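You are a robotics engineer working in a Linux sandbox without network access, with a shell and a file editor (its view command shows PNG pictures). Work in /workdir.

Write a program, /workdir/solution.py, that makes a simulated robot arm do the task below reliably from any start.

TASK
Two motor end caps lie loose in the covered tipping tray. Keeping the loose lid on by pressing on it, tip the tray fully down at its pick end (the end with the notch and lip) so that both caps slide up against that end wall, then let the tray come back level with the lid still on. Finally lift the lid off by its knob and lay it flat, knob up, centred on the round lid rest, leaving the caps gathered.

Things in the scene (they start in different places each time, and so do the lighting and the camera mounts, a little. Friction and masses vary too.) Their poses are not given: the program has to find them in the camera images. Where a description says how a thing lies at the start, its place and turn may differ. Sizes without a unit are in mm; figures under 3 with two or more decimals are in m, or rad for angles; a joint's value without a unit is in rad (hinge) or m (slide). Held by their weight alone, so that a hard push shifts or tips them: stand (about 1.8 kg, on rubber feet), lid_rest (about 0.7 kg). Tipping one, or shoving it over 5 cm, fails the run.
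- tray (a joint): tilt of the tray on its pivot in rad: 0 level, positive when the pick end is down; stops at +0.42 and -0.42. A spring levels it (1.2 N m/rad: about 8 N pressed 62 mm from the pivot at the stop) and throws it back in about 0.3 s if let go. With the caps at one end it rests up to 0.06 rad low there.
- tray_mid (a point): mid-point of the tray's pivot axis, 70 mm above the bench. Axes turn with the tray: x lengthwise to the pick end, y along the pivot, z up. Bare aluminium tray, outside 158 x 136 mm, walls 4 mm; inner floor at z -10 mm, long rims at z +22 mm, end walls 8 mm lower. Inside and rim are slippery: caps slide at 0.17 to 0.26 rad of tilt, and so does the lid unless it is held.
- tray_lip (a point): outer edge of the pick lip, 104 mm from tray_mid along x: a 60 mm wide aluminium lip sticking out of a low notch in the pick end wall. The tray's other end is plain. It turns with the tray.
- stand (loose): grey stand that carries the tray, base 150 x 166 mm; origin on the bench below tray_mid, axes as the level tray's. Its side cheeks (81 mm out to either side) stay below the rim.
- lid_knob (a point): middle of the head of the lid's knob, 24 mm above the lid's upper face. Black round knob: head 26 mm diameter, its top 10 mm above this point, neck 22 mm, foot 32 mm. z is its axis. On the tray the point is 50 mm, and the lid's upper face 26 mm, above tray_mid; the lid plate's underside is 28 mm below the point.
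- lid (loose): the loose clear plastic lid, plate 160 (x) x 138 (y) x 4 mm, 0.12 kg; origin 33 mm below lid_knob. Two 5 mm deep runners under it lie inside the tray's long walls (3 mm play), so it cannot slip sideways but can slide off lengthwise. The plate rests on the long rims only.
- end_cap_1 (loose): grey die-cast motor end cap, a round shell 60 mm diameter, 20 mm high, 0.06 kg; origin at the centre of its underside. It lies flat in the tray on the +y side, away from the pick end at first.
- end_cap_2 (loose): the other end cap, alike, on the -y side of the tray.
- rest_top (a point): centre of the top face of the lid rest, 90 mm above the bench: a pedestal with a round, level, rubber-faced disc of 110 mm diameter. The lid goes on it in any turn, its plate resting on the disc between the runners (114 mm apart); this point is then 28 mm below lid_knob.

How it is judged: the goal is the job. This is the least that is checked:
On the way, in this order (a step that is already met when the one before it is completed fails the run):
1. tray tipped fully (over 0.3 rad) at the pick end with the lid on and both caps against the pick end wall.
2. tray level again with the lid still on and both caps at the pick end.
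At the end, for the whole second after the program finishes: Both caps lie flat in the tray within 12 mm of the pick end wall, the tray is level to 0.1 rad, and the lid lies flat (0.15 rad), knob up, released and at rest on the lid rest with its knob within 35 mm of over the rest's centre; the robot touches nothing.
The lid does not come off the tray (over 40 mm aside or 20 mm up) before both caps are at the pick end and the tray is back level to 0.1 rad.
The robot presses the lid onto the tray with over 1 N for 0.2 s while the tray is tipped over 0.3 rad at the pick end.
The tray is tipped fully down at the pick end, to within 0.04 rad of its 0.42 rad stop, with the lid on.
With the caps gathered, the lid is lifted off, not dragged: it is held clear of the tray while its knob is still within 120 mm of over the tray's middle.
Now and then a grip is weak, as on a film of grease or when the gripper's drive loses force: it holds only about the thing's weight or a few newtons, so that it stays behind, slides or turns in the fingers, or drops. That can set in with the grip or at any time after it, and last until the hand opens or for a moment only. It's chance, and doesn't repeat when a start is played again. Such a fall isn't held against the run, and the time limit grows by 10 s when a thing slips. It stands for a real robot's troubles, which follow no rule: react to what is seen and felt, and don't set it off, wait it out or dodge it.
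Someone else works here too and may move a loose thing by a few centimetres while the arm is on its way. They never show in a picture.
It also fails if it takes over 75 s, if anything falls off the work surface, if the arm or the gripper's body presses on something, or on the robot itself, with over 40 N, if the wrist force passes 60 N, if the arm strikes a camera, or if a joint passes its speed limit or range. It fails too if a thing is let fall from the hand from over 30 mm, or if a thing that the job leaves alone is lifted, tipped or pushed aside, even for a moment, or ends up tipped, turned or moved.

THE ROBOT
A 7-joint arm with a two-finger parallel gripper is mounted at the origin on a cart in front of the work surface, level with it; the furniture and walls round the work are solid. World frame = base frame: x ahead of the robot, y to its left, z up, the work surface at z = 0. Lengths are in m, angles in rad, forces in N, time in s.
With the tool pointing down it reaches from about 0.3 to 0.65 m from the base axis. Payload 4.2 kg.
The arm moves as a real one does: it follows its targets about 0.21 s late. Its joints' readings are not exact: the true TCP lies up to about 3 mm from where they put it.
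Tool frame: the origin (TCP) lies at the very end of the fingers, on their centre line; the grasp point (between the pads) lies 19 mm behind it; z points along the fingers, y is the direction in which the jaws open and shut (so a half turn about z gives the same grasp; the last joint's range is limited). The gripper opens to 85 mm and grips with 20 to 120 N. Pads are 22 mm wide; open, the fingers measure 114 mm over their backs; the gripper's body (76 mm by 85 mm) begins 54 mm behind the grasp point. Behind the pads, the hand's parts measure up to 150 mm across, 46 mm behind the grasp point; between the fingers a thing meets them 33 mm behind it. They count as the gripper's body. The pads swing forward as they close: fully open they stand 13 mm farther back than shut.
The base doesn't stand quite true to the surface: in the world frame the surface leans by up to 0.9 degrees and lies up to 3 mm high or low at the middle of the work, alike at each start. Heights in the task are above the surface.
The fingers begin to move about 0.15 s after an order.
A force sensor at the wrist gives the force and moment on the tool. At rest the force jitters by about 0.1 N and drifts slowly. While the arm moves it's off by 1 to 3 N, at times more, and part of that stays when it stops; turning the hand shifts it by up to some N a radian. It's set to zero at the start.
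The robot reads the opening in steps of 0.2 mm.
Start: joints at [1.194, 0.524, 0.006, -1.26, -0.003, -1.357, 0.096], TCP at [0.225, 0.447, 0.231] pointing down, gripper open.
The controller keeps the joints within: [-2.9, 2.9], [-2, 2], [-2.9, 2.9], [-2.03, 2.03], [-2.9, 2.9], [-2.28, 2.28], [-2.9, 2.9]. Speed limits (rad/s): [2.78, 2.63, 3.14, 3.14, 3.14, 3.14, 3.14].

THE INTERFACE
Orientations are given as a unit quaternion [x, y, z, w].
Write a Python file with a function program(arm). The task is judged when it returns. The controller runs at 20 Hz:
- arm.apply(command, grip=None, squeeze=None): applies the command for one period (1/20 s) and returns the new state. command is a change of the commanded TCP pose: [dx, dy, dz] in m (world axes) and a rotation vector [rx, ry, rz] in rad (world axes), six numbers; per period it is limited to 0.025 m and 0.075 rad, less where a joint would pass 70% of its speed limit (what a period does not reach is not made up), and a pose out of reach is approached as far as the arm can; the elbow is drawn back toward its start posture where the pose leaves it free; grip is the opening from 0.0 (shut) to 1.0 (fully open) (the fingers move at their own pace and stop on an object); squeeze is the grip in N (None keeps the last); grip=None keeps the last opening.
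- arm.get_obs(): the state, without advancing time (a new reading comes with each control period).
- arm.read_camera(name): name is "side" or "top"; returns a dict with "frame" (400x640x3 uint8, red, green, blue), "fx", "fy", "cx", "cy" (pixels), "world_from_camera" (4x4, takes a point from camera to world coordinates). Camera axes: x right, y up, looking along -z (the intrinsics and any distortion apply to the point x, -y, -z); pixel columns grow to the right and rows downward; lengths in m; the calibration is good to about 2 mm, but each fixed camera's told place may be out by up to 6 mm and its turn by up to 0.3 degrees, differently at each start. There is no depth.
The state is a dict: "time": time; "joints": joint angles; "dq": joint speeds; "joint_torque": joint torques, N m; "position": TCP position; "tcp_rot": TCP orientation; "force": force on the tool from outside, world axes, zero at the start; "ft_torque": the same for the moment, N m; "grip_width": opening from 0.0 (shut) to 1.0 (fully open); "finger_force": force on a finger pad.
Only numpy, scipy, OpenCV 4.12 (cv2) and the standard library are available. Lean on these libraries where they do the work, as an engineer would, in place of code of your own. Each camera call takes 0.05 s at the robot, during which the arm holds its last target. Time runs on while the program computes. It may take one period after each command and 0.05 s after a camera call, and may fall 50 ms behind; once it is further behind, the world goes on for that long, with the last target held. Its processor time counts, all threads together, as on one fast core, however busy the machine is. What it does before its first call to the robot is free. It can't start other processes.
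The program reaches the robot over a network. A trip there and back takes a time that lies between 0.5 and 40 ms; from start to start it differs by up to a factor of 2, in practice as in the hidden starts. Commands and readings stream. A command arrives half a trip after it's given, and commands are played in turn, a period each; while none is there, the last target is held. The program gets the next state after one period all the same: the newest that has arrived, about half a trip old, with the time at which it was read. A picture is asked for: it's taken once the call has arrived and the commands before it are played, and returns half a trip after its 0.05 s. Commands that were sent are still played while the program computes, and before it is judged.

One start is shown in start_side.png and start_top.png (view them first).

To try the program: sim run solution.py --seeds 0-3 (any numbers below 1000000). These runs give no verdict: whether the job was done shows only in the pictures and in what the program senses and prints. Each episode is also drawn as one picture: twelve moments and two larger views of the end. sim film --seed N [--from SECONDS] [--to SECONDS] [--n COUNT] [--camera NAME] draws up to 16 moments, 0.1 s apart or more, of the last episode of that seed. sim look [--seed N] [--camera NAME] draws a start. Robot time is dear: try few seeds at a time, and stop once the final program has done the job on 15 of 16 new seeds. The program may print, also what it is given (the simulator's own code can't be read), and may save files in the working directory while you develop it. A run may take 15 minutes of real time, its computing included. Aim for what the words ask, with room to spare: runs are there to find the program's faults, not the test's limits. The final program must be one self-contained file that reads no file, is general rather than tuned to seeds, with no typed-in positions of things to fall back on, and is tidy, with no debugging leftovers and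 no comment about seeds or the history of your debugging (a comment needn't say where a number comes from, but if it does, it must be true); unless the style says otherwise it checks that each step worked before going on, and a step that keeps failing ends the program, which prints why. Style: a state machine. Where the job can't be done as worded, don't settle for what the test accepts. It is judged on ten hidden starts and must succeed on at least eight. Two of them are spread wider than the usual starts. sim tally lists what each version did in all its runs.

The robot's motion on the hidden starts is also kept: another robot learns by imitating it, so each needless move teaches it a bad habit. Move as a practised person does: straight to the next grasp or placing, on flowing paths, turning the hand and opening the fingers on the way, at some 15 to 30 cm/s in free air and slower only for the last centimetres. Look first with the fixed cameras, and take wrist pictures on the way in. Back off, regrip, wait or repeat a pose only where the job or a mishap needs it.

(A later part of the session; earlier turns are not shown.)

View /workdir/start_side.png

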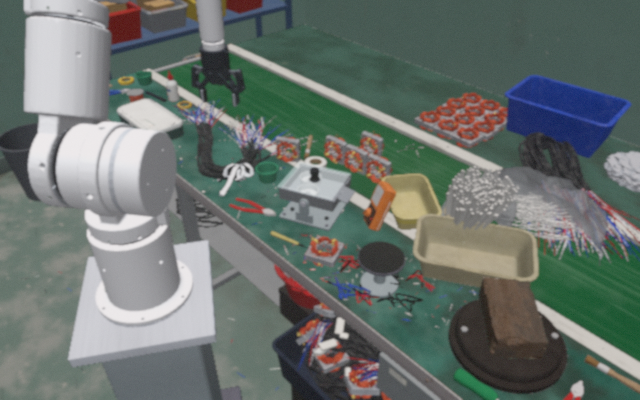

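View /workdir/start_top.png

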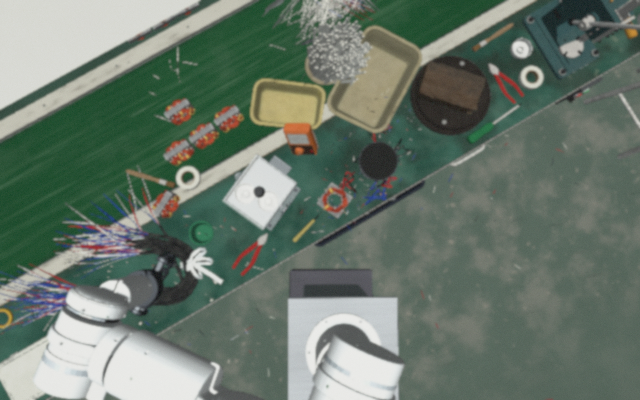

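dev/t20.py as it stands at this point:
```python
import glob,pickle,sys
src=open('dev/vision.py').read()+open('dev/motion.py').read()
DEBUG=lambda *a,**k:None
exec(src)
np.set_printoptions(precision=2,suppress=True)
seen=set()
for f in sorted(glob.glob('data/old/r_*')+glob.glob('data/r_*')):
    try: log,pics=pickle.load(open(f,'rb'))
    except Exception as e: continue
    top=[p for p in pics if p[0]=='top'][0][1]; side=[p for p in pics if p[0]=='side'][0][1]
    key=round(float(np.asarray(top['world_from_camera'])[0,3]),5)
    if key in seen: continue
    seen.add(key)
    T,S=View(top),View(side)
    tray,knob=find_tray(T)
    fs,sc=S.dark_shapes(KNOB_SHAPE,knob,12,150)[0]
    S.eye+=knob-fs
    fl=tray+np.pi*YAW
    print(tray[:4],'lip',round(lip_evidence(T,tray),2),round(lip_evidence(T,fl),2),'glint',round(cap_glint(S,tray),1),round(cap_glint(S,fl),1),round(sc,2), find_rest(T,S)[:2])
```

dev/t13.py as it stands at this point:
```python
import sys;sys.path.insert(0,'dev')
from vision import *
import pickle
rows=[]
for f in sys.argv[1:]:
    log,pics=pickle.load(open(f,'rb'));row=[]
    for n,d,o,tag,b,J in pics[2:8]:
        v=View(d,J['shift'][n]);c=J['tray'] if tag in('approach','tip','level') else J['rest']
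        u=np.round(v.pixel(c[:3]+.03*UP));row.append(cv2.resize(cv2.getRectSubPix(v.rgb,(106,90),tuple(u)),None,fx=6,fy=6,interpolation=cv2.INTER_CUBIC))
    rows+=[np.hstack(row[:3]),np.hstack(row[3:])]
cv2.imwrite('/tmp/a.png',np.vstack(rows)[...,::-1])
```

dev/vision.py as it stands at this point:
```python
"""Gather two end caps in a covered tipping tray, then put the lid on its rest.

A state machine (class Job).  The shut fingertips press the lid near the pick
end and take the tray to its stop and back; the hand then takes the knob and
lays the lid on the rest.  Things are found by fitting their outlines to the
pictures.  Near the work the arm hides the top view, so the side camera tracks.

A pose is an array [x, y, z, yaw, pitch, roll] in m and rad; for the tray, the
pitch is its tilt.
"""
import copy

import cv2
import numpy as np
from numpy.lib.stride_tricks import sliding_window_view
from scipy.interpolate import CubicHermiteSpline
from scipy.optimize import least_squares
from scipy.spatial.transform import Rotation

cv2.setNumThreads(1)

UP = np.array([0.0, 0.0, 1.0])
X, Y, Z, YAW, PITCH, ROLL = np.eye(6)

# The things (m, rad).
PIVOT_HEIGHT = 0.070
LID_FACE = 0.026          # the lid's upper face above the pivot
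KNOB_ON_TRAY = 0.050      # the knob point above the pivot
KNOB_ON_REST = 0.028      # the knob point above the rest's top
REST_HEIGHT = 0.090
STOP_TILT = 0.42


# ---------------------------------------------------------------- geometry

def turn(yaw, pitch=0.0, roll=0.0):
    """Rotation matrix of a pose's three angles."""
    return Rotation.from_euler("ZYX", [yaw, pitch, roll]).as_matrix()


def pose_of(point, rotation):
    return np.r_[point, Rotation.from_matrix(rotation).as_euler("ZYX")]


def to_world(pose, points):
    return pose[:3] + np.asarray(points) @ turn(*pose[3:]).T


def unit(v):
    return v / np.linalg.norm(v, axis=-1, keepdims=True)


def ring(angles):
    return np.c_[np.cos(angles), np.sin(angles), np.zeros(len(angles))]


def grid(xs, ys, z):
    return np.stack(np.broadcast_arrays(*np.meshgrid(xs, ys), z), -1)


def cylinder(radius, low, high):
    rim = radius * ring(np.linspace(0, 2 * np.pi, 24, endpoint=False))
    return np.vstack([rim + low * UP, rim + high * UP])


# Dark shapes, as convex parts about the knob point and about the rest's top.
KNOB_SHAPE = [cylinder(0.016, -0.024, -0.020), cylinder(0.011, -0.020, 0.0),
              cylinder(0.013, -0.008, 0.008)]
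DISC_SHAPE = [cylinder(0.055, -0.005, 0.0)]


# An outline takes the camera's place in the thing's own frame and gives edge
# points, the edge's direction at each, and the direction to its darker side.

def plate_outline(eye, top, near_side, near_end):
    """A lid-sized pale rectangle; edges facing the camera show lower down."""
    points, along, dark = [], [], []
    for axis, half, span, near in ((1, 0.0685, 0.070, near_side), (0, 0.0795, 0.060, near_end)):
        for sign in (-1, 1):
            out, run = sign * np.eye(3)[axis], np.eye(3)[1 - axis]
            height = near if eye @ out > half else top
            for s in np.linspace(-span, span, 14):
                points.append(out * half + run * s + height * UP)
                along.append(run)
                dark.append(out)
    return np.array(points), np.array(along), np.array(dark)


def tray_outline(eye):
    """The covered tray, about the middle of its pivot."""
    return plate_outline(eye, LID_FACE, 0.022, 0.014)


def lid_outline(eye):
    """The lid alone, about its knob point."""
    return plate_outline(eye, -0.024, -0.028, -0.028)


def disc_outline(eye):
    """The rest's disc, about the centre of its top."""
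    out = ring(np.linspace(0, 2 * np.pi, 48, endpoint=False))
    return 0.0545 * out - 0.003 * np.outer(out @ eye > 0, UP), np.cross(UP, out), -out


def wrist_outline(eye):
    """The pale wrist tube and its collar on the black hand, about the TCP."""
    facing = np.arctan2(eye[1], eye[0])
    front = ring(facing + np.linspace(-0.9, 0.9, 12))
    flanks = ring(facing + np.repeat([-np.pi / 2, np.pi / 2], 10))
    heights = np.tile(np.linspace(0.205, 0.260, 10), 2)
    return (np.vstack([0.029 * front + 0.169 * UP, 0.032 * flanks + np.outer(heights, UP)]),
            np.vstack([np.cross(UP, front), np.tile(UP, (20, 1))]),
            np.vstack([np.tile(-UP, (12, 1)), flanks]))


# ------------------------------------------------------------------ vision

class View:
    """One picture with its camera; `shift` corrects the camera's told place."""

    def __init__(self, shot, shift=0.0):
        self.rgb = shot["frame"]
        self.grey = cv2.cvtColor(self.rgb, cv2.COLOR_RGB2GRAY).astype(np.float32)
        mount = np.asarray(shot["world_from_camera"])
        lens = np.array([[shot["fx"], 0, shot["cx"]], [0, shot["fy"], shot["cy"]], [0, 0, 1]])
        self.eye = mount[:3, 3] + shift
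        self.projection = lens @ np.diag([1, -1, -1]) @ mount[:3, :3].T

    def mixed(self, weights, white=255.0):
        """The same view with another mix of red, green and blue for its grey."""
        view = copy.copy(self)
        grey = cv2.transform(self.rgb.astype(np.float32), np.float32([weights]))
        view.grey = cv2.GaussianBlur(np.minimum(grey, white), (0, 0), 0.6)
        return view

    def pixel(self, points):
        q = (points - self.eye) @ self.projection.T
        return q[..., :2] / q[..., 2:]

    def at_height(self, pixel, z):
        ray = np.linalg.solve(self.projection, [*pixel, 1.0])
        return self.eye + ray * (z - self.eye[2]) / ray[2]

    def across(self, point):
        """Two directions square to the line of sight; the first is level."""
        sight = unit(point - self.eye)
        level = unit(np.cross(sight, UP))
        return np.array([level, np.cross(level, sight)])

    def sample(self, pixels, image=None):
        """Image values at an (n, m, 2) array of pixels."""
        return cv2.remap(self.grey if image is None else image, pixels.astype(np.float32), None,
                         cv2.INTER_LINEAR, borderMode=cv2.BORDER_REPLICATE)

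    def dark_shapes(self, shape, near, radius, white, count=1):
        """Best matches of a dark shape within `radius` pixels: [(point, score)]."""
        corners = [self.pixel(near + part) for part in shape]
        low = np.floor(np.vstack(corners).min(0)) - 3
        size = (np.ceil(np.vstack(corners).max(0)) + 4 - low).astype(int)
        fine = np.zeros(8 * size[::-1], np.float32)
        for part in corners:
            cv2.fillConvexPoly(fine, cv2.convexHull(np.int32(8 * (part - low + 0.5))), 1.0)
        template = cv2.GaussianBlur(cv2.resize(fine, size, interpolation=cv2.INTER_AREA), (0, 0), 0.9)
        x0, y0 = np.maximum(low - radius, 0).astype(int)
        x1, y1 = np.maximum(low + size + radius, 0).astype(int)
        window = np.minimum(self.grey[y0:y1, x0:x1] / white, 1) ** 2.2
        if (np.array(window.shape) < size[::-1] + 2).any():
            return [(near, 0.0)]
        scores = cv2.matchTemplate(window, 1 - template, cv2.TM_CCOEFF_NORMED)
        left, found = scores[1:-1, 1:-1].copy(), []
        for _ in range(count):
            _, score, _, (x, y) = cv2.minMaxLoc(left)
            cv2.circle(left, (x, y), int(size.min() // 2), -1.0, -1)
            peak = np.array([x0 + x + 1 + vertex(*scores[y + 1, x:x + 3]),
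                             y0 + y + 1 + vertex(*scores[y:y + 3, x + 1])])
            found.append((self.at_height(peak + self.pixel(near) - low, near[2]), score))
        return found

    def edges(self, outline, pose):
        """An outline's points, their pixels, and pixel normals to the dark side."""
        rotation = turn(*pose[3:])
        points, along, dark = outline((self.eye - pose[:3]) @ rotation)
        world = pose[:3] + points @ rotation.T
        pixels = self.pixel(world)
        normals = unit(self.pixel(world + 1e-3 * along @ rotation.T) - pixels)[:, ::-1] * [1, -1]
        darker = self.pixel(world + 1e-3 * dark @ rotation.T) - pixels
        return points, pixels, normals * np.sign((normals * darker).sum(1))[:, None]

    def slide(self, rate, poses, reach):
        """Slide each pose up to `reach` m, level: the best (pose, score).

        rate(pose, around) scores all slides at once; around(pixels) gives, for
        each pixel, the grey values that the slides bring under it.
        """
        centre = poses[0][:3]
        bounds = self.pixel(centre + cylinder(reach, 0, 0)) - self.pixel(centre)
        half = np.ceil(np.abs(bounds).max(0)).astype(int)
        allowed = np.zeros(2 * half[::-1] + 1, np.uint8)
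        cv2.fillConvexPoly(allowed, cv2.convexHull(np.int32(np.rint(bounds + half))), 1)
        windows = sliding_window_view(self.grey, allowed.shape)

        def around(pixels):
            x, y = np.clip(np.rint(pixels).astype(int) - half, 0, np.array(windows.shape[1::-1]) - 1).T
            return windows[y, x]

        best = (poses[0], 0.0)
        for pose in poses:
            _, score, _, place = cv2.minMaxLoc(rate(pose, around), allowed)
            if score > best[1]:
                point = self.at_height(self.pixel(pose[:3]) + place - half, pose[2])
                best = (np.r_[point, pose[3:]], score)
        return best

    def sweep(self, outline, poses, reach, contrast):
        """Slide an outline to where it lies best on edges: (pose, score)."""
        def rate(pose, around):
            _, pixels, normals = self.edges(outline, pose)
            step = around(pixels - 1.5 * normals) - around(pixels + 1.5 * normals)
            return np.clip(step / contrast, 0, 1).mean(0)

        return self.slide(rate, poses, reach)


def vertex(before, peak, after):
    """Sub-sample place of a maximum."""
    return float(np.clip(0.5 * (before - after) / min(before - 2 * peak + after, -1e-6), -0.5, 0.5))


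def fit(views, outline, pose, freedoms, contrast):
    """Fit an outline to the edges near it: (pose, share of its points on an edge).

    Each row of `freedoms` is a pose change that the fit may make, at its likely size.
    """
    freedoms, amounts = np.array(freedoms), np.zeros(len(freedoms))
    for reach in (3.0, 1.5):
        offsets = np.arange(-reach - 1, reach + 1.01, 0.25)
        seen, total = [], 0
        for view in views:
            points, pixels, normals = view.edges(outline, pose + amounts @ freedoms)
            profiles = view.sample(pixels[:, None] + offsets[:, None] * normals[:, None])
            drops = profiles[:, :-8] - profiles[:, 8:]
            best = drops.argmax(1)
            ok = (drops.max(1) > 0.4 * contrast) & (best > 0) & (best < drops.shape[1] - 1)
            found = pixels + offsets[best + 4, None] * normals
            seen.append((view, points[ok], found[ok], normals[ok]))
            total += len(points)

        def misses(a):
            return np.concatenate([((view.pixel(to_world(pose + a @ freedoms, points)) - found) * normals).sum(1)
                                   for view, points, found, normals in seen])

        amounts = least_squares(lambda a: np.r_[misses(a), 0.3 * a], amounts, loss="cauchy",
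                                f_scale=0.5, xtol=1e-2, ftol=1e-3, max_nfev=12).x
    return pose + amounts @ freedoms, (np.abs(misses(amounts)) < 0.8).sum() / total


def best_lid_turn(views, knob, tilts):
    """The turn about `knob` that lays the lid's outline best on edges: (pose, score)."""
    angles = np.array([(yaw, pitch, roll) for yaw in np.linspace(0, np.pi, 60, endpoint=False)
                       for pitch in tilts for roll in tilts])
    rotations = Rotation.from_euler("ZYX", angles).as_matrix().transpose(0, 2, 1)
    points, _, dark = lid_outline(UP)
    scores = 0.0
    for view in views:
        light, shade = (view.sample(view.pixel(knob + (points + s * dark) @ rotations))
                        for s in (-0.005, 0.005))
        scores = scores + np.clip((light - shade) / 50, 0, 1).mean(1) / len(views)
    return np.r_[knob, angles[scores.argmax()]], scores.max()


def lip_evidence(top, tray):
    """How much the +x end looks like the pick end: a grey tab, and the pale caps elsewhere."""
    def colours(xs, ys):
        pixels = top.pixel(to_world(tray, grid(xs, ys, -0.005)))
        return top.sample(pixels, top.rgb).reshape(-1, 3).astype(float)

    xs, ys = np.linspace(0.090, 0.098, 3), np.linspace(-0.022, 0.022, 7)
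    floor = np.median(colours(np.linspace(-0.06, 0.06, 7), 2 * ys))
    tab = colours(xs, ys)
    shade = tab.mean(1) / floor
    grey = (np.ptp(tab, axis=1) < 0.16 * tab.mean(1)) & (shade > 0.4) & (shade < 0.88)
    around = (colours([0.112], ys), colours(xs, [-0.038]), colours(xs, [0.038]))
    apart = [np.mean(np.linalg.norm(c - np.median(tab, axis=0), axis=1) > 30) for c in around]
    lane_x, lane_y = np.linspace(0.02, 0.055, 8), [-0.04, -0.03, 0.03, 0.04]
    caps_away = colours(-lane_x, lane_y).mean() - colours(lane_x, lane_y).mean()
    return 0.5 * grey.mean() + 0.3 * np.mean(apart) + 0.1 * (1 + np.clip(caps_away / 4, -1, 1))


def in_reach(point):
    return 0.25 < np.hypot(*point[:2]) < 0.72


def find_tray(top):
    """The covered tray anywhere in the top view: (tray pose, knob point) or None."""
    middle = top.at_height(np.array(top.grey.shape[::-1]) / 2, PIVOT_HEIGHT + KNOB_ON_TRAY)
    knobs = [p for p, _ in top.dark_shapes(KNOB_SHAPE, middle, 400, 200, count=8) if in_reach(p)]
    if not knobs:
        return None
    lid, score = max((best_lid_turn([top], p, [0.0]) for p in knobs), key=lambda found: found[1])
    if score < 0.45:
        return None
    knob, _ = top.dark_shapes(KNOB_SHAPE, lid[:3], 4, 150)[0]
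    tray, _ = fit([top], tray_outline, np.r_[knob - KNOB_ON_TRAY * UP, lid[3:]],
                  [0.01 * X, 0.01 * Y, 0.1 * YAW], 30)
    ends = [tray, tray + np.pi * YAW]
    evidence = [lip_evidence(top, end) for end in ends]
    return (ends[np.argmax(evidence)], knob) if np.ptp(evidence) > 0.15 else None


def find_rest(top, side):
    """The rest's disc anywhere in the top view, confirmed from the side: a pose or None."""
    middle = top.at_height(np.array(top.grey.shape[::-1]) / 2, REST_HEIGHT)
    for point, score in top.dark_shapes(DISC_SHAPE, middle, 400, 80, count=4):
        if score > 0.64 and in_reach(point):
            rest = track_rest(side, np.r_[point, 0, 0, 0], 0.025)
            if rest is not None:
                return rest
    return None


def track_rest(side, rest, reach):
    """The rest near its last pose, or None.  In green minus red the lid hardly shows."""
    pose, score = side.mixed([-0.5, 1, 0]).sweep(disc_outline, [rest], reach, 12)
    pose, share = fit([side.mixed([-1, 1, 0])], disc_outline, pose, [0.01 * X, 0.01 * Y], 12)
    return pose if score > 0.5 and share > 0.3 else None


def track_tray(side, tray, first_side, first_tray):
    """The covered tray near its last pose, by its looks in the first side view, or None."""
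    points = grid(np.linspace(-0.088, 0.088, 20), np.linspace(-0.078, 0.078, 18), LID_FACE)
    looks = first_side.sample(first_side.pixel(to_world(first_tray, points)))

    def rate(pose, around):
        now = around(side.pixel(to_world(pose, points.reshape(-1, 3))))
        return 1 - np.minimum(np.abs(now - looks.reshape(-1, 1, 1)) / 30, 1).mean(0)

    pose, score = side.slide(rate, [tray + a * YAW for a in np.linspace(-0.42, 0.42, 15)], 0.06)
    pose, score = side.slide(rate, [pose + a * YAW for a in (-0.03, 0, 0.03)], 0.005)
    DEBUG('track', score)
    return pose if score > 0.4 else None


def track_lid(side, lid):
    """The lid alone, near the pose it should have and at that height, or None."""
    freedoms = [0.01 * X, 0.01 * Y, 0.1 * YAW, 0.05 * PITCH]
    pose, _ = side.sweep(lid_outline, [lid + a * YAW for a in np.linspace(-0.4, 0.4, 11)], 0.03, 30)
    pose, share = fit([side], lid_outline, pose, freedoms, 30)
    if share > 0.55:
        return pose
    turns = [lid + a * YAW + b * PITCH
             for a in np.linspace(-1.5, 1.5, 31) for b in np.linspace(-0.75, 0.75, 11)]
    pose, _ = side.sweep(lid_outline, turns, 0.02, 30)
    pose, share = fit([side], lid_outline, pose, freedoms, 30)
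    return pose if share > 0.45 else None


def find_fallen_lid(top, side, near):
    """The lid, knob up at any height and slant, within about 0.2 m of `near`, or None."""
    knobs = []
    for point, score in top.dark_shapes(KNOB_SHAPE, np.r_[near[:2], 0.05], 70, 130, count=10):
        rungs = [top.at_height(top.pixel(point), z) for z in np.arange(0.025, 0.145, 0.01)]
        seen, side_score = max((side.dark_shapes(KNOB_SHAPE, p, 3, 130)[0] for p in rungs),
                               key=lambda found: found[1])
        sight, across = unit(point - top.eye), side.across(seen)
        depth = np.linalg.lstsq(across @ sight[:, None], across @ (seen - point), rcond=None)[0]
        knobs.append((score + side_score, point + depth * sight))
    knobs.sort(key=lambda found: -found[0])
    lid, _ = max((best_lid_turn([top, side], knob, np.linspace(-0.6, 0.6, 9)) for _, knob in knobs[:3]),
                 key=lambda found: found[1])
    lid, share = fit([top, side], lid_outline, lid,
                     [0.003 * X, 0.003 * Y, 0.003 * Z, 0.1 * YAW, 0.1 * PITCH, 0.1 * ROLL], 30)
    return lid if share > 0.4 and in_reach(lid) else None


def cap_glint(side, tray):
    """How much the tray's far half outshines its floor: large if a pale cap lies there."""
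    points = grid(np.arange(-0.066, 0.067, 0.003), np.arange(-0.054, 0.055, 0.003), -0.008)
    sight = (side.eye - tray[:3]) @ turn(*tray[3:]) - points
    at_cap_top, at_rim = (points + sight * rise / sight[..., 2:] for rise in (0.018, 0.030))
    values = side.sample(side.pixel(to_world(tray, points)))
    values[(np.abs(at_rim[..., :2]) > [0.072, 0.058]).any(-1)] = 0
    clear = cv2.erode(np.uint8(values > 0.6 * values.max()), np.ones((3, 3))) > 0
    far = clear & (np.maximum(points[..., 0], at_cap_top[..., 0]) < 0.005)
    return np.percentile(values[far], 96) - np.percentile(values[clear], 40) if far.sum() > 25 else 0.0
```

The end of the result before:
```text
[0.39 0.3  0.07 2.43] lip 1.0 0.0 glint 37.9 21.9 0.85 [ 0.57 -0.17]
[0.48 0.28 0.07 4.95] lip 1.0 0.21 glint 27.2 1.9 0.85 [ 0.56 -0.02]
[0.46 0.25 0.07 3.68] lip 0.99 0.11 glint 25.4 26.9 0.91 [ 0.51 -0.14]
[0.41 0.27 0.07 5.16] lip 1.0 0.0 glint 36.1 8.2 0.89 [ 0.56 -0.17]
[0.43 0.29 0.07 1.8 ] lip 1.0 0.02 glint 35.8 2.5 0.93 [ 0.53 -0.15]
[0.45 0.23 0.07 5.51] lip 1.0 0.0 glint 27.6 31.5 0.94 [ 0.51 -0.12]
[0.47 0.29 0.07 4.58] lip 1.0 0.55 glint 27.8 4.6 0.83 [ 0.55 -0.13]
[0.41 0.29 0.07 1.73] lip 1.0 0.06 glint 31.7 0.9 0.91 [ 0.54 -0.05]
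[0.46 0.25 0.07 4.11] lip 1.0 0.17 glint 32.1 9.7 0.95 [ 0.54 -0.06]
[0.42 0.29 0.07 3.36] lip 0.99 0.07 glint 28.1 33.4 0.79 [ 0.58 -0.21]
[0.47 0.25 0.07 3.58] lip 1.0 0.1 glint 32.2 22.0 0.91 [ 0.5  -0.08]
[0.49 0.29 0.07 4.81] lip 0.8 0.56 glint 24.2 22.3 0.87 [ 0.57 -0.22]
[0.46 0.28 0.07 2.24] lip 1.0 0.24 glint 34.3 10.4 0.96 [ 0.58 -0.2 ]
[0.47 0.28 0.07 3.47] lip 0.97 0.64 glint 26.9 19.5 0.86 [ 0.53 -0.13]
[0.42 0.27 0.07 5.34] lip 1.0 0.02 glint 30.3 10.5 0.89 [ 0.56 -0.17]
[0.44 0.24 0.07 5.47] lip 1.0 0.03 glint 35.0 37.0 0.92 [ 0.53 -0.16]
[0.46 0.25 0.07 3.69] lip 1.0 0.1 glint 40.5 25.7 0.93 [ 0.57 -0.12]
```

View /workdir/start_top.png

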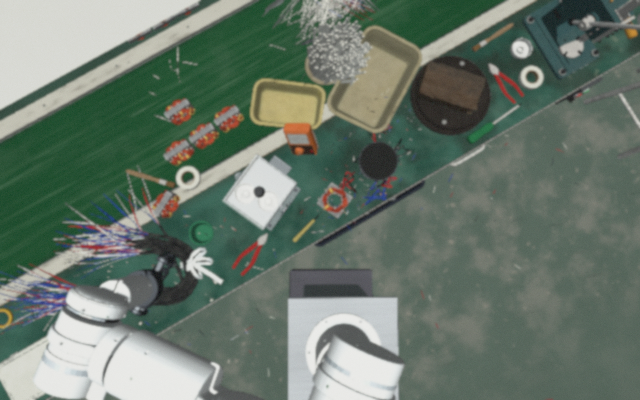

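```bash
cd /workdir; cat > dev/t21.py <<'E'
import glob,pickle,sys
src=open('dev/vision.py').read()+open('dev/motion.py').read()
DEBUG=lambda *a,**k:None
exec(src)
np.set_printoptions(precision=2,suppress=True)
seen=set();S_=[];tiles=[]
for f in sorted(glob.glob('data/old/r_*')+glob.glob('data/r_*')):
    try: log,pics=pickle.load(open(f,'rb'))
    except Exception as e: continue
    top=[p for p in pics if p[0]=='top'][0][1]; side=[p for p in pics if p[0]=='side'][0][1]
    key=round(float(np.asarray(top['world_from_camera'])[0,3]),5)
    if key in seen: continue
    seen.add(key); S_.append((top,side))
    T=View(top)
    tray,knob=find_tray(T)
    g=grid(np.arange(-.135,.135,.001),np.arange(-.09,.09,.001),-0.005)
    im=T.sample(T.pixel(to_world(tray,g)),T.rgb).copy()
    for s in(1,-1):
        cv2.rectangle(im,(135+s*90,68),(135+s*98,112),(255,0,0),1)
    cv2.putText(im,f"{lip_evidence(T,tray+np.pi*YAW):.2f} {lip_evidence(T,tray):.2f}",(80,15),0,.5,(255,255,0),1)
    tiles.append(im)
pickle.dump(S_,open('data/starts.pkl','wb'))
while len(tiles)%5: tiles.append(tiles[0]*0)
cv2.imwrite('/tmp/a.png',np.vstack([np.hstack(tiles[i:i+5]) for i in range(0,len(tiles),5)])[...,::-1])
E
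python3 dev/t21.py
```

View /tmp/a.png

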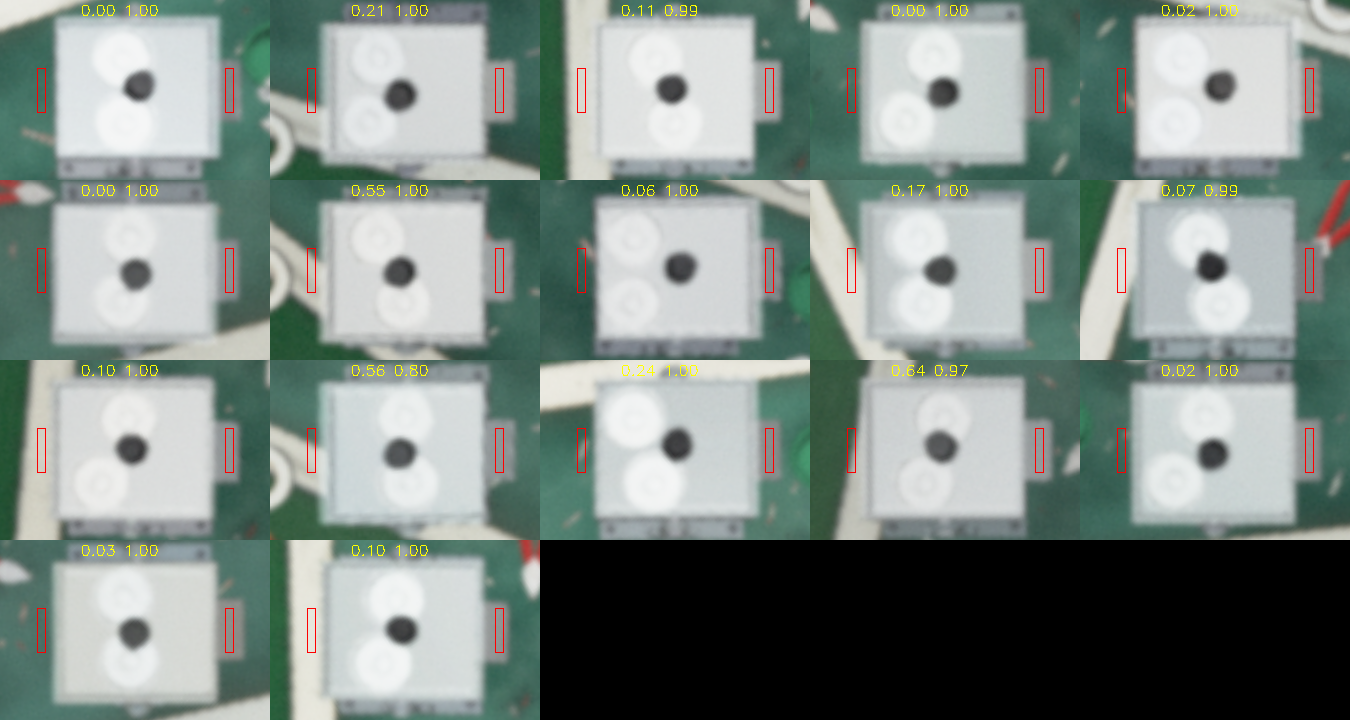

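```bash
cd /workdir; python3 - <<'E'
s=open('dev/vision.py').read()
s=s.replace('''    xs, ys = np.linspace(0.090, 0.098, 3), np.linspace(-0.022, 0.022, 7)
    floor = np.median(colours(np.linspace(-0.06, 0.06, 7), 2 * ys))
    tab = colours(xs, ys)
    shade = tab.mean(1) / floor
    grey = (np.ptp(tab, axis=1) < 0.16 * tab.mean(1)) & (shade > 0.4) & (shade < 0.88)
    around = (colours([0.112], ys), colours(xs, [-0.038]), colours(xs, [0.038]))
    apart = [np.mean(np.linalg.norm(c - np.median(tab, axis=0), axis=1) > 30) for c in around]
''','''    xs, ys = np.linspace(0.090, 0.098, 3), np.linspace(-0.022, 0.022, 7)
    floor = np.median(colours(np.linspace(-0.06, 0.06, 7), 2 * ys))
    tab = colours(xs, ys)
    colour, shade = np.median(tab, axis=0), tab.mean(1) / floor
    grey = (np.ptp(tab, axis=1) < 0.16 * tab.mean(1)) & (shade > 0.4) & (shade < 0.88)
    even = np.linalg.norm(tab - colour, axis=1) < 20
    around = (colours([0.112], ys), colours(xs, [-0.038]), colours(xs, [0.038]))
    apart = [np.mean(np.linalg.norm(c - colour, axis=1) > 30) for c in around]
''')
s=s.replace('''    return 0.5 * grey.mean() + 0.3 * np.mean(apart) + 0.1 * (1 + np.clip(caps_away / 4, -1, 1))''',
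'''    return (0.4 * (grey & even).mean() + 0.2 * np.mean(apart) + 0.2 * min(apart)
            + 0.1 * (1 + np.clip(caps_away / 4, -1, 1)))''')
s=s.replace("np.ptp(evidence) > 0.15","np.ptp(evidence) > 0.1")
open('dev/vision.py','w').write(s)
E
python3 dev/t20.py | cut -c1-45
```

```text
[0.39 0.3  0.07 2.43] lip 1.0 0.0 glint 37.9 
[0.48 0.28 0.07 4.95] lip 1.0 0.1 glint 27.2 
[0.46 0.25 0.07 3.68] lip 0.99 0.08 glint 25.
[0.41 0.27 0.07 5.16] lip 1.0 0.0 glint 36.1 
[0.43 0.29 0.07 1.8 ] lip 1.0 0.0 glint 35.8 
[0.45 0.23 0.07 5.51] lip 1.0 0.0 glint 27.6 
[0.47 0.29 0.07 4.58] lip 1.0 0.44 glint 27.8
[0.41 0.29 0.07 1.73] lip 1.0 0.02 glint 31.7
[0.46 0.25 0.07 4.11] lip 1.0 0.07 glint 32.1
[0.42 0.29 0.07 3.36] lip 0.96 0.04 glint 28.
[0.47 0.25 0.07 3.58] lip 1.0 0.07 glint 32.2
[0.49 0.29 0.07 4.81] lip 0.8 0.53 glint 24.2
[0.46 0.28 0.07 2.24] lip 1.0 0.1 glint 34.3 
[0.47 0.28 0.07 3.47] lip 0.97 0.49 glint 26.
[0.42 0.27 0.07 5.34] lip 1.0 0.0 glint 30.3 
[0.44 0.24 0.07 5.47] lip 1.0 0.02 glint 35.0
[0.46 0.25 0.07 3.69] lip 1.0 0.07 glint 40.5
```

```bash
cd /workdir; sed -i 's/np.linspace(0.02, 0.055, 8), \[-0.04/np.linspace(0.045, 0.06, 4), [-0.04/; s|caps_away / 4|caps_away / 8|' dev/vision.py; python3 dev/t20.py | cut -c1-38
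cat dev/vision.py dev/motion.py | grep -v 'DEBUG(' > solution.py; python3 -m pyflakes solution.py 2>&1 | head; grep -n -i 'seed\|debug' solution.py; awk 'length>115' solution.py; wc -l solution.py
```

```text
[0.39 0.3  0.07 2.43] lip 0.93 0.07 gl
[0.48 0.28 0.07 4.95] lip 1.0 0.1 glin
[0.46 0.25 0.07 3.68] lip 0.89 0.18 gl
[0.41 0.27 0.07 5.16] lip 1.0 0.0 glin
[0.43 0.29 0.07 1.8 ] lip 1.0 0.0 glin
[0.45 0.23 0.07 5.51] lip 0.9 0.1 glin
[0.47 0.29 0.07 4.58] lip 0.91 0.53 gl
[0.41 0.29 0.07 1.73] lip 1.0 0.02 gli
[0.46 0.25 0.07 4.11] lip 1.0 0.07 gli
[0.42 0.29 0.07 3.36] lip 0.9 0.1 glin
[0.47 0.25 0.07 3.58] lip 0.96 0.11 gl
[0.49 0.29 0.07 4.81] lip 0.85 0.48 gl
[0.46 0.28 0.07 2.24] lip 1.0 0.1 glin
[0.47 0.28 0.07 3.47] lip 0.88 0.58 gl
[0.42 0.27 0.07 5.34] lip 1.0 0.0 glin
[0.44 0.24 0.07 5.47] lip 0.87 0.15 gl
[0.46 0.25 0.07 3.69] lip 0.92 0.15 gl
978 solution.py
```

```bash
cd /workdir; sim run solution.py --seeds 100-103
```

```bash
cd /workdir; python3 - <<'E'
import pickle,numpy as np,cv2,glob
im=np.full((600,1400,3),255,np.uint8)
for k,f in enumerate(sorted(glob.glob('data/r_*'))[:3]):
    log,_=pickle.load(open(f,'rb'))
    t=np.array([l[2]['time'] for l in log]);p=np.array([l[2]['position'] for l in log])
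    v=np.linalg.norm(np.diff(p,axis=0),axis=1)/np.maximum(np.diff(t),1e-3)
    y0=200*k+190
    for s in(0,.15,.3):cv2.line(im,(0,int(y0-s*500)),(1400,int(y0-s*500)),(200,200,200))
    cv2.polylines(im,[np.int32(np.c_[t[1:]*80,y0-v*500])],False,(200,0,0))
    cv2.polylines(im,[np.int32(np.c_[t*80,y0-(p[:,2]-.05)*900])],False,(0,140,0))
    last=None
    for l in log:
        if l[3]!=last: cv2.putText(im,l[3][:5],(int(l[2]['time']*80),y0-175),0,.35,(0,0,0));last=l[3]
cv2.imwrite('/tmp/a.png',im)
E
```

View /tmp/a.png

```text
seed 100: ran (13.83 s)
  peaks (forces smoothed over 0.04 s; joint_speed as a share of its limit): {'wrist_N': 24.12, 'joint_speed': 0.46}
  printed:
    Done: the tray was tipped to its stop and the lid lies on its rest.
seed 101: ran (13.07 s)
  peaks (forces smoothed over 0.04 s; joint_speed as a share of its limit): {'wrist_N': 16.38, 'joint_speed': 0.42}
  printed:
    Done: the tray was tipped to its stop and the lid lies on its rest.
seed 102: ran (13.9 s)
  peaks (forces smoothed over 0.04 s; joint_speed as a share of its limit): {'wrist_N': 17.58, 'joint_speed': 0.38}; upsets: ['lid_rest was moved 26 mm at 2.4 s']
  printed:
    Done: the tray was tipped to its stop and the lid lies on its rest.
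seed 103: ran (14.32 s)
  peaks (forces smoothed over 0.04 s; joint_speed as a share of its limit): {'wrist_N': 16.14, 'joint_speed': 0.51}; upsets: ['lid_rest was moved 18 mm at 8.7 s']
  printed:
    Done: the tray was tipped to its stop and the lid lies on its rest.
seed 100 drawn, picture: /workdir/pics/film_55_100.png
seed 101 drawn, picture: /workdir/pics/film_55_101.png
seed 102 drawn, picture: /workdir/pics/film_55_102.png
seed 103 drawn, picture: /workdir/pics/film_55_103.png
4 run
```

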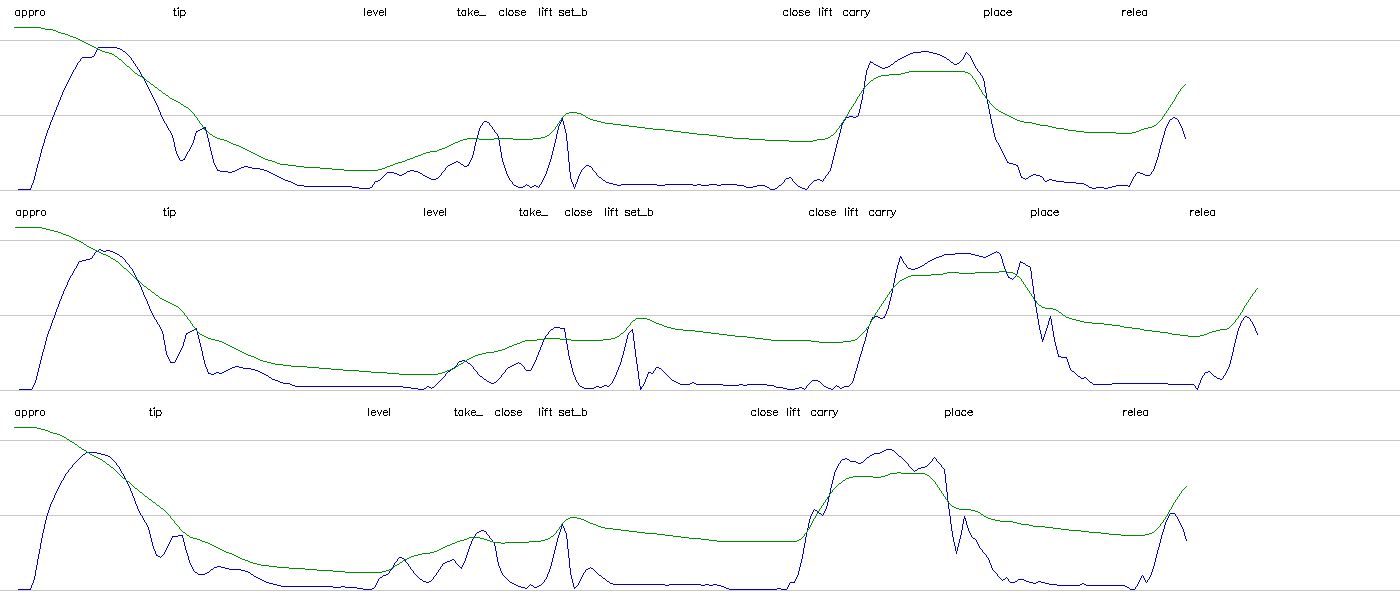

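```bash
cd /workdir; sim run solution.py --seeds 104-107 | grep -v drawn; cat > dev/ends.py <<'E'
import sys,glob,cv2,numpy as np,os
t=[]
for s in sys.argv[1:]:
    f=max(glob.glob(f'pics/film_*_{s}.png'),key=os.path.getmtime);im=cv2.imread(f)
    a=im[810:970,170:330];b=im[820:1050,830:1090]
    x=np.hstack([cv2.resize(a,(345,345),interpolation=cv2.INTER_CUBIC),cv2.resize(b,(390,345),interpolation=cv2.INTER_CUBIC)])
    cv2.putText(x,s,(5,20),0,.7,(0,255,255),2);t.append(x)
if len(t)%2:t.append(t[0]*0)
cv2.imwrite('/tmp/a.png',np.vstack([np.hstack(t[i:i+2]) for i in range(0,len(t),2)]))
E
python3 dev/ends.py 100 101 102 103 104 105 106 107
```

View /tmp/a.png

```text
seed 104: ran (12.53 s)
  peaks (forces smoothed over 0.04 s; joint_speed as a share of its limit): {'wrist_N': 20.49, 'joint_speed': 0.34}
  printed:
    Done: the tray was tipped to its stop and the lid lies on its rest.
seed 105: ran (13.52 s)
  peaks (forces smoothed over 0.04 s; joint_speed as a share of its limit): {'wrist_N': 22.08, 'joint_speed': 0.57}; upsets: ['lid_rest was moved 29 mm at 8.8 s']
  printed:
    Done: the tray was tipped to its stop and the lid lies on its rest.
seed 106: ran (13.85 s)
  peaks (forces smoothed over 0.04 s; joint_speed as a share of its limit): {'wrist_N': 21.63, 'joint_speed': 0.49}
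  printed:
    Done: the tray was tipped to its stop and the lid lies on its rest.
seed 107: ran (12.53 s)
  peaks (forces smoothed over 0.04 s; joint_speed as a share of its limit): {'wrist_N': 18.35, 'joint_speed': 0.27}
  printed:
    Done: the tray was tipped to its stop and the lid lies on its rest.
4 run
```

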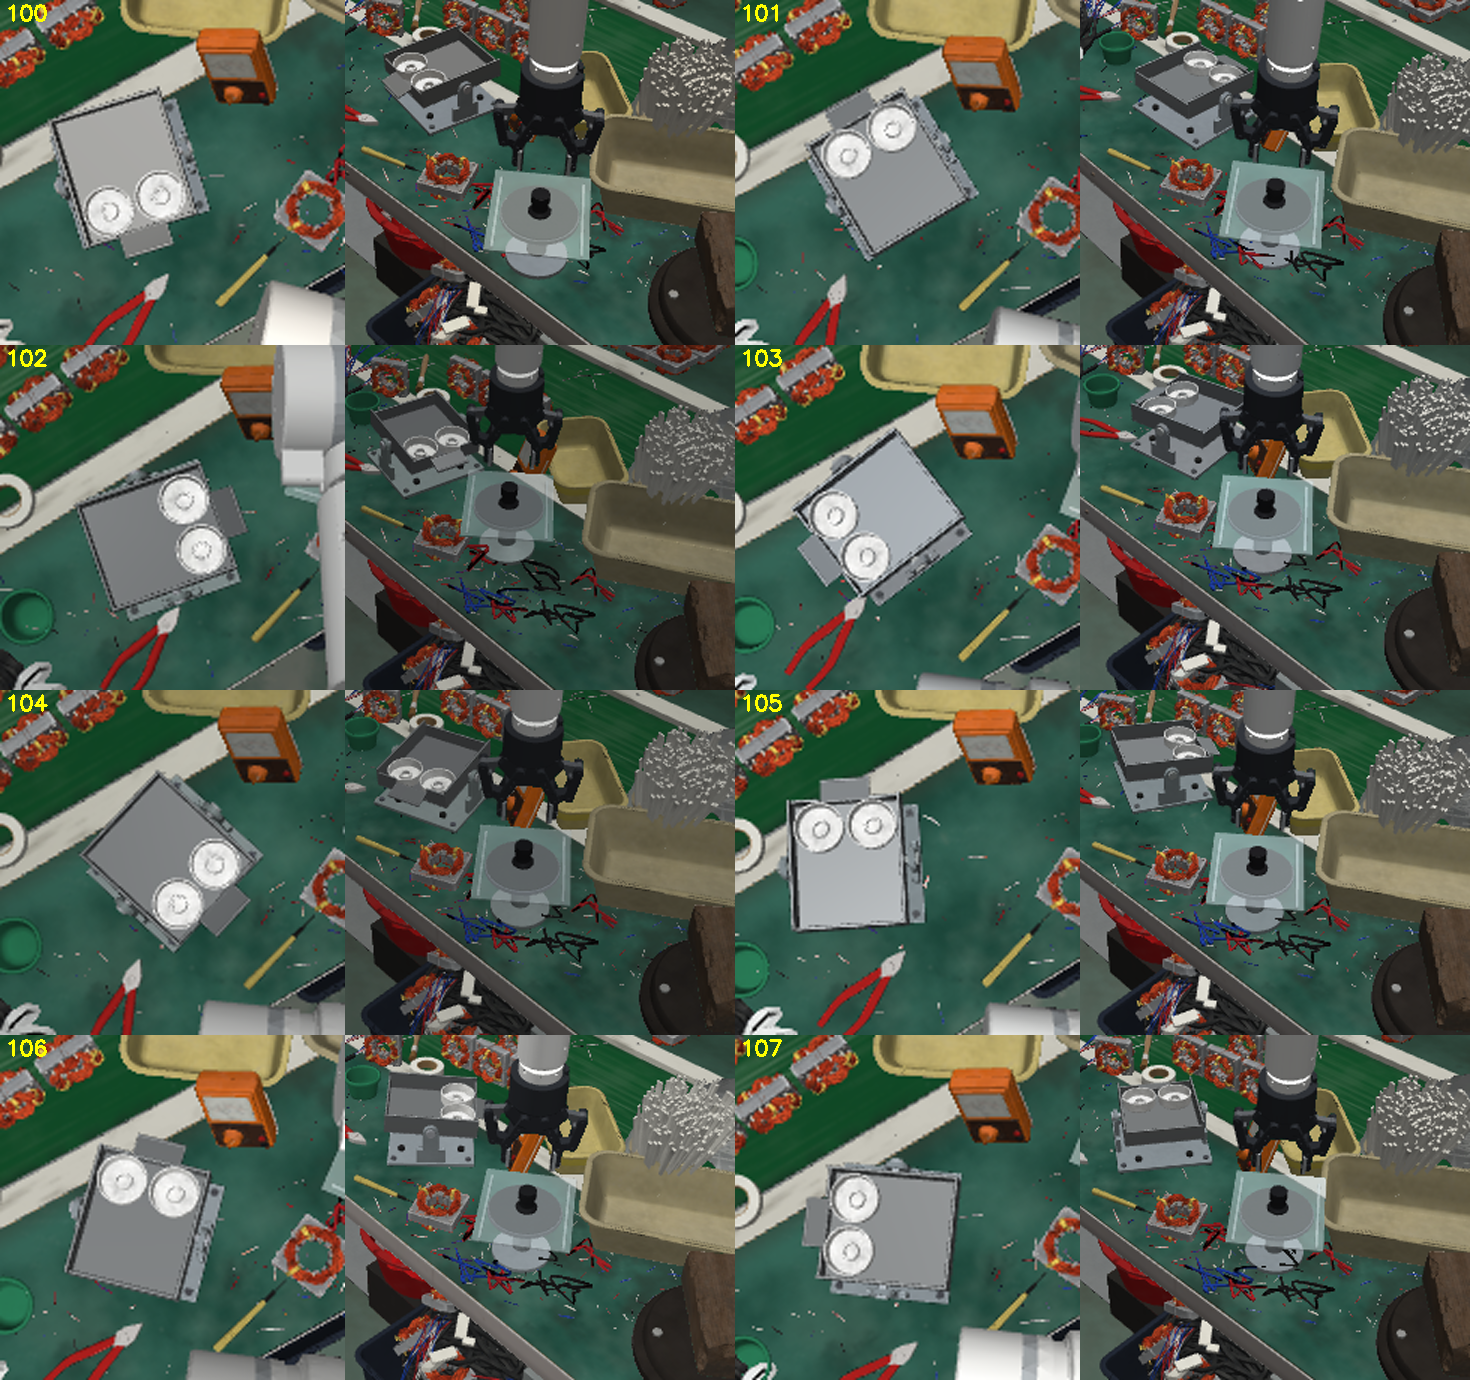

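```bash
cd /workdir; sim run solution.py --seeds 108-111 | grep -v drawn
```

```text
seed 108: ran (16.08 s)
  peaks (forces smoothed over 0.04 s; joint_speed as a share of its limit): {'wrist_N': 24.32, 'joint_speed': 0.45}; upsets: ['lid_rest was moved 27 mm at 2.6 s']
  printed:
    lift: the grip went weak; going on with set_back
    set_back: the lid slipped out of the fingers; going on with find_lid
    Done: the tray was tipped to its stop and the lid lies on its rest.
seed 109: ran (13.71 s)
  peaks (forces smoothed over 0.04 s; joint_speed as a share of its limit): {'wrist_N': 19.46, 'joint_speed': 0.41}
  printed:
    Done: the tray was tipped to its stop and the lid lies on its rest.
seed 110: ran (13.13 s)
  peaks (forces smoothed over 0.04 s; joint_speed as a share of its limit): {'wrist_N': 25.72, 'joint_speed': 0.53}
  printed:
    Done: the tray was tipped to its stop and the lid lies on its rest.
seed 111: ran (12.87 s)
  peaks (forces smoothed over 0.04 s; joint_speed as a share of its limit): {'wrist_N': 24.67, 'joint_speed': 0.27}
  printed:
    Done: the tray was tipped to its stop and the lid lies on its rest.
4 run
```

```bash
cd /workdir; sim run solution.py --seeds 112-115 | grep -v drawn; python3 dev/ends.py 108 109 110 111 112 113 114 115; sim tally | tail -3; sim film --seed 108 --from 6 --to 10.5 --n 16
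```

View /tmp/a.png

```text
seed 112: ran (12.52 s)
  peaks (forces smoothed over 0.04 s; joint_speed as a share of its limit): {'wrist_N': 33.49, 'joint_speed': 0.48}
  printed:
    Done: the tray was tipped to its stop and the lid lies on its rest.
seed 113: ran (13.8 s)
  peaks (forces smoothed over 0.04 s; joint_speed as a share of its limit): {'wrist_N': 16.82, 'joint_speed': 0.44}
  printed:
    Done: the tray was tipped to its stop and the lid lies on its rest.
seed 114: ran (13.05 s)
  peaks (forces smoothed over 0.04 s; joint_speed as a share of its limit): {'wrist_N': 21.0, 'joint_speed': 0.25}
  printed:
    Done: the tray was tipped to its stop and the lid lies on its rest.
seed 115: ran (12.36 s)
  peaks (forces smoothed over 0.04 s; joint_speed as a share of its limit): {'wrist_N': 23.98, 'joint_speed': 0.44}
  printed:
    Done: the tray was tipped to its stop and the lid lies on its rest.
4 run
version 10, dev/x.py: 3 runs, on seeds 16-18; peak wrist force 47 N, highest fall 2 mm, largest shift of a thing to be left alone 0 mm
version 11, dev/x.py: 3 runs, on seeds 16-18; peak wrist force 24 N, highest fall 2 mm, largest shift of a thing to be left alone 0 mm
version 12, solution.py as it stands: 16 runs, on seeds 100-115; peak wrist force 34 N, highest fall 1 mm, largest shift of a thing to be left alone 0 mm
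picture: /workdir/pics/part_4_108.png
```

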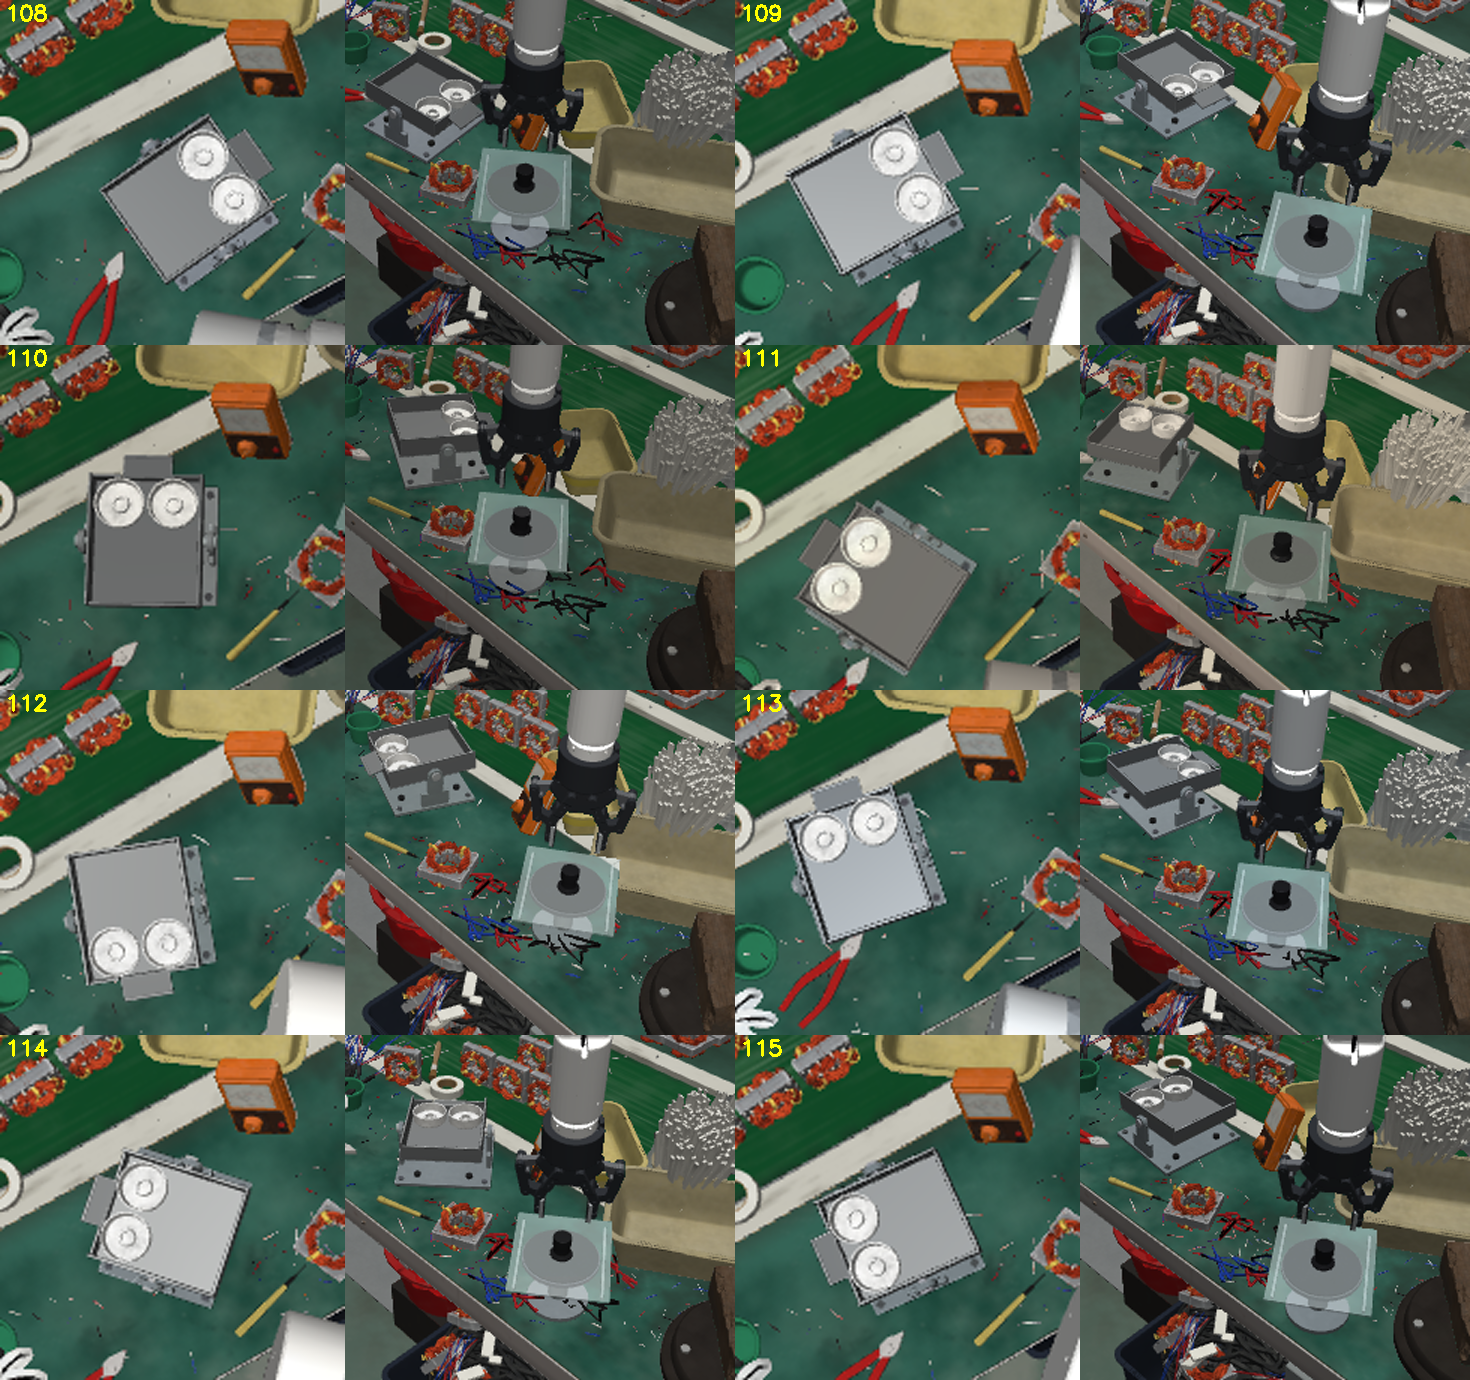

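View /workdir/pics/part_4_108.png

```bash
cd /workdir; python3 - <<'E'
import ast,re,collections
s=open('solution.py').read();t=ast.parse(s)
for f in ast.walk(t):
    if isinstance(f,ast.FunctionDef):
        st={n.id for n in ast.walk(f) if isinstance(n,ast.Name) and isinstance(n.ctx,ast.Store)}
        ld={n.id for n in ast.walk(f) if isinstance(n,ast.Name) and isinstance(n.ctx,ast.Load)}
        if st-ld-{'_'}:print(f.name,st-ld)
        if len(re.findall(r'\b'+f.name+r'\b',s))<2:print('unused',f.name)
for n in set(re.findall(r'\b[A-Z_]{3,}\b',s)):
    if len(re.findall(r'\b'+n+r'\b',s))<2:print('once',n)
E
grep -n 'print(\|open(\|DEBUG' solution.py
```

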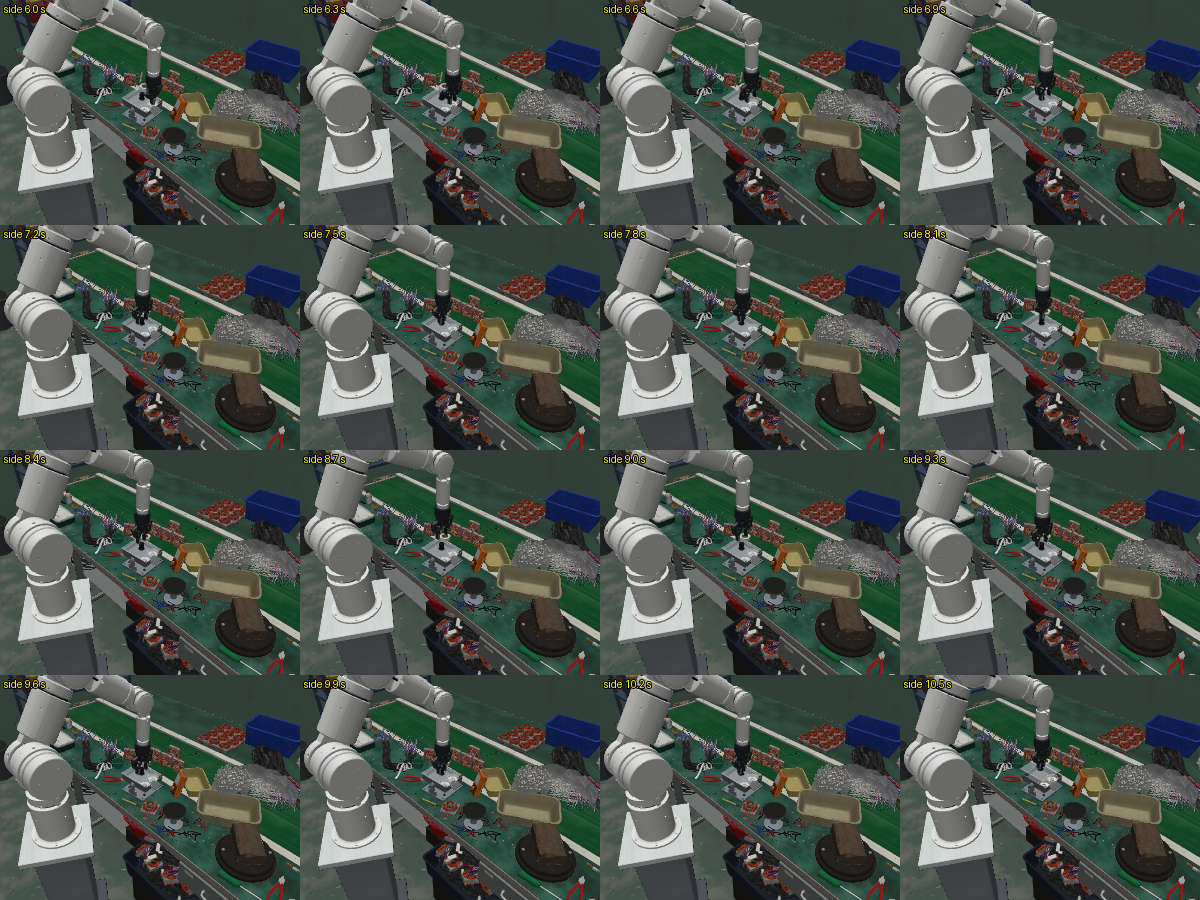

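```text
unused program
calibrate {'point', '_'}
once INTER_AREA
once TM_CCOEFF_NORMED
once BORDER_REPLICATE
once INTER_LINEAR
576:                    print(f"Stopped in {name}: {failure}")
578:                print(f"{name}: {failure}; going on with {failure.retry.__name__}")
580:        print("Done: the tray was tipped to its stop and the lid lies on its rest.")
```

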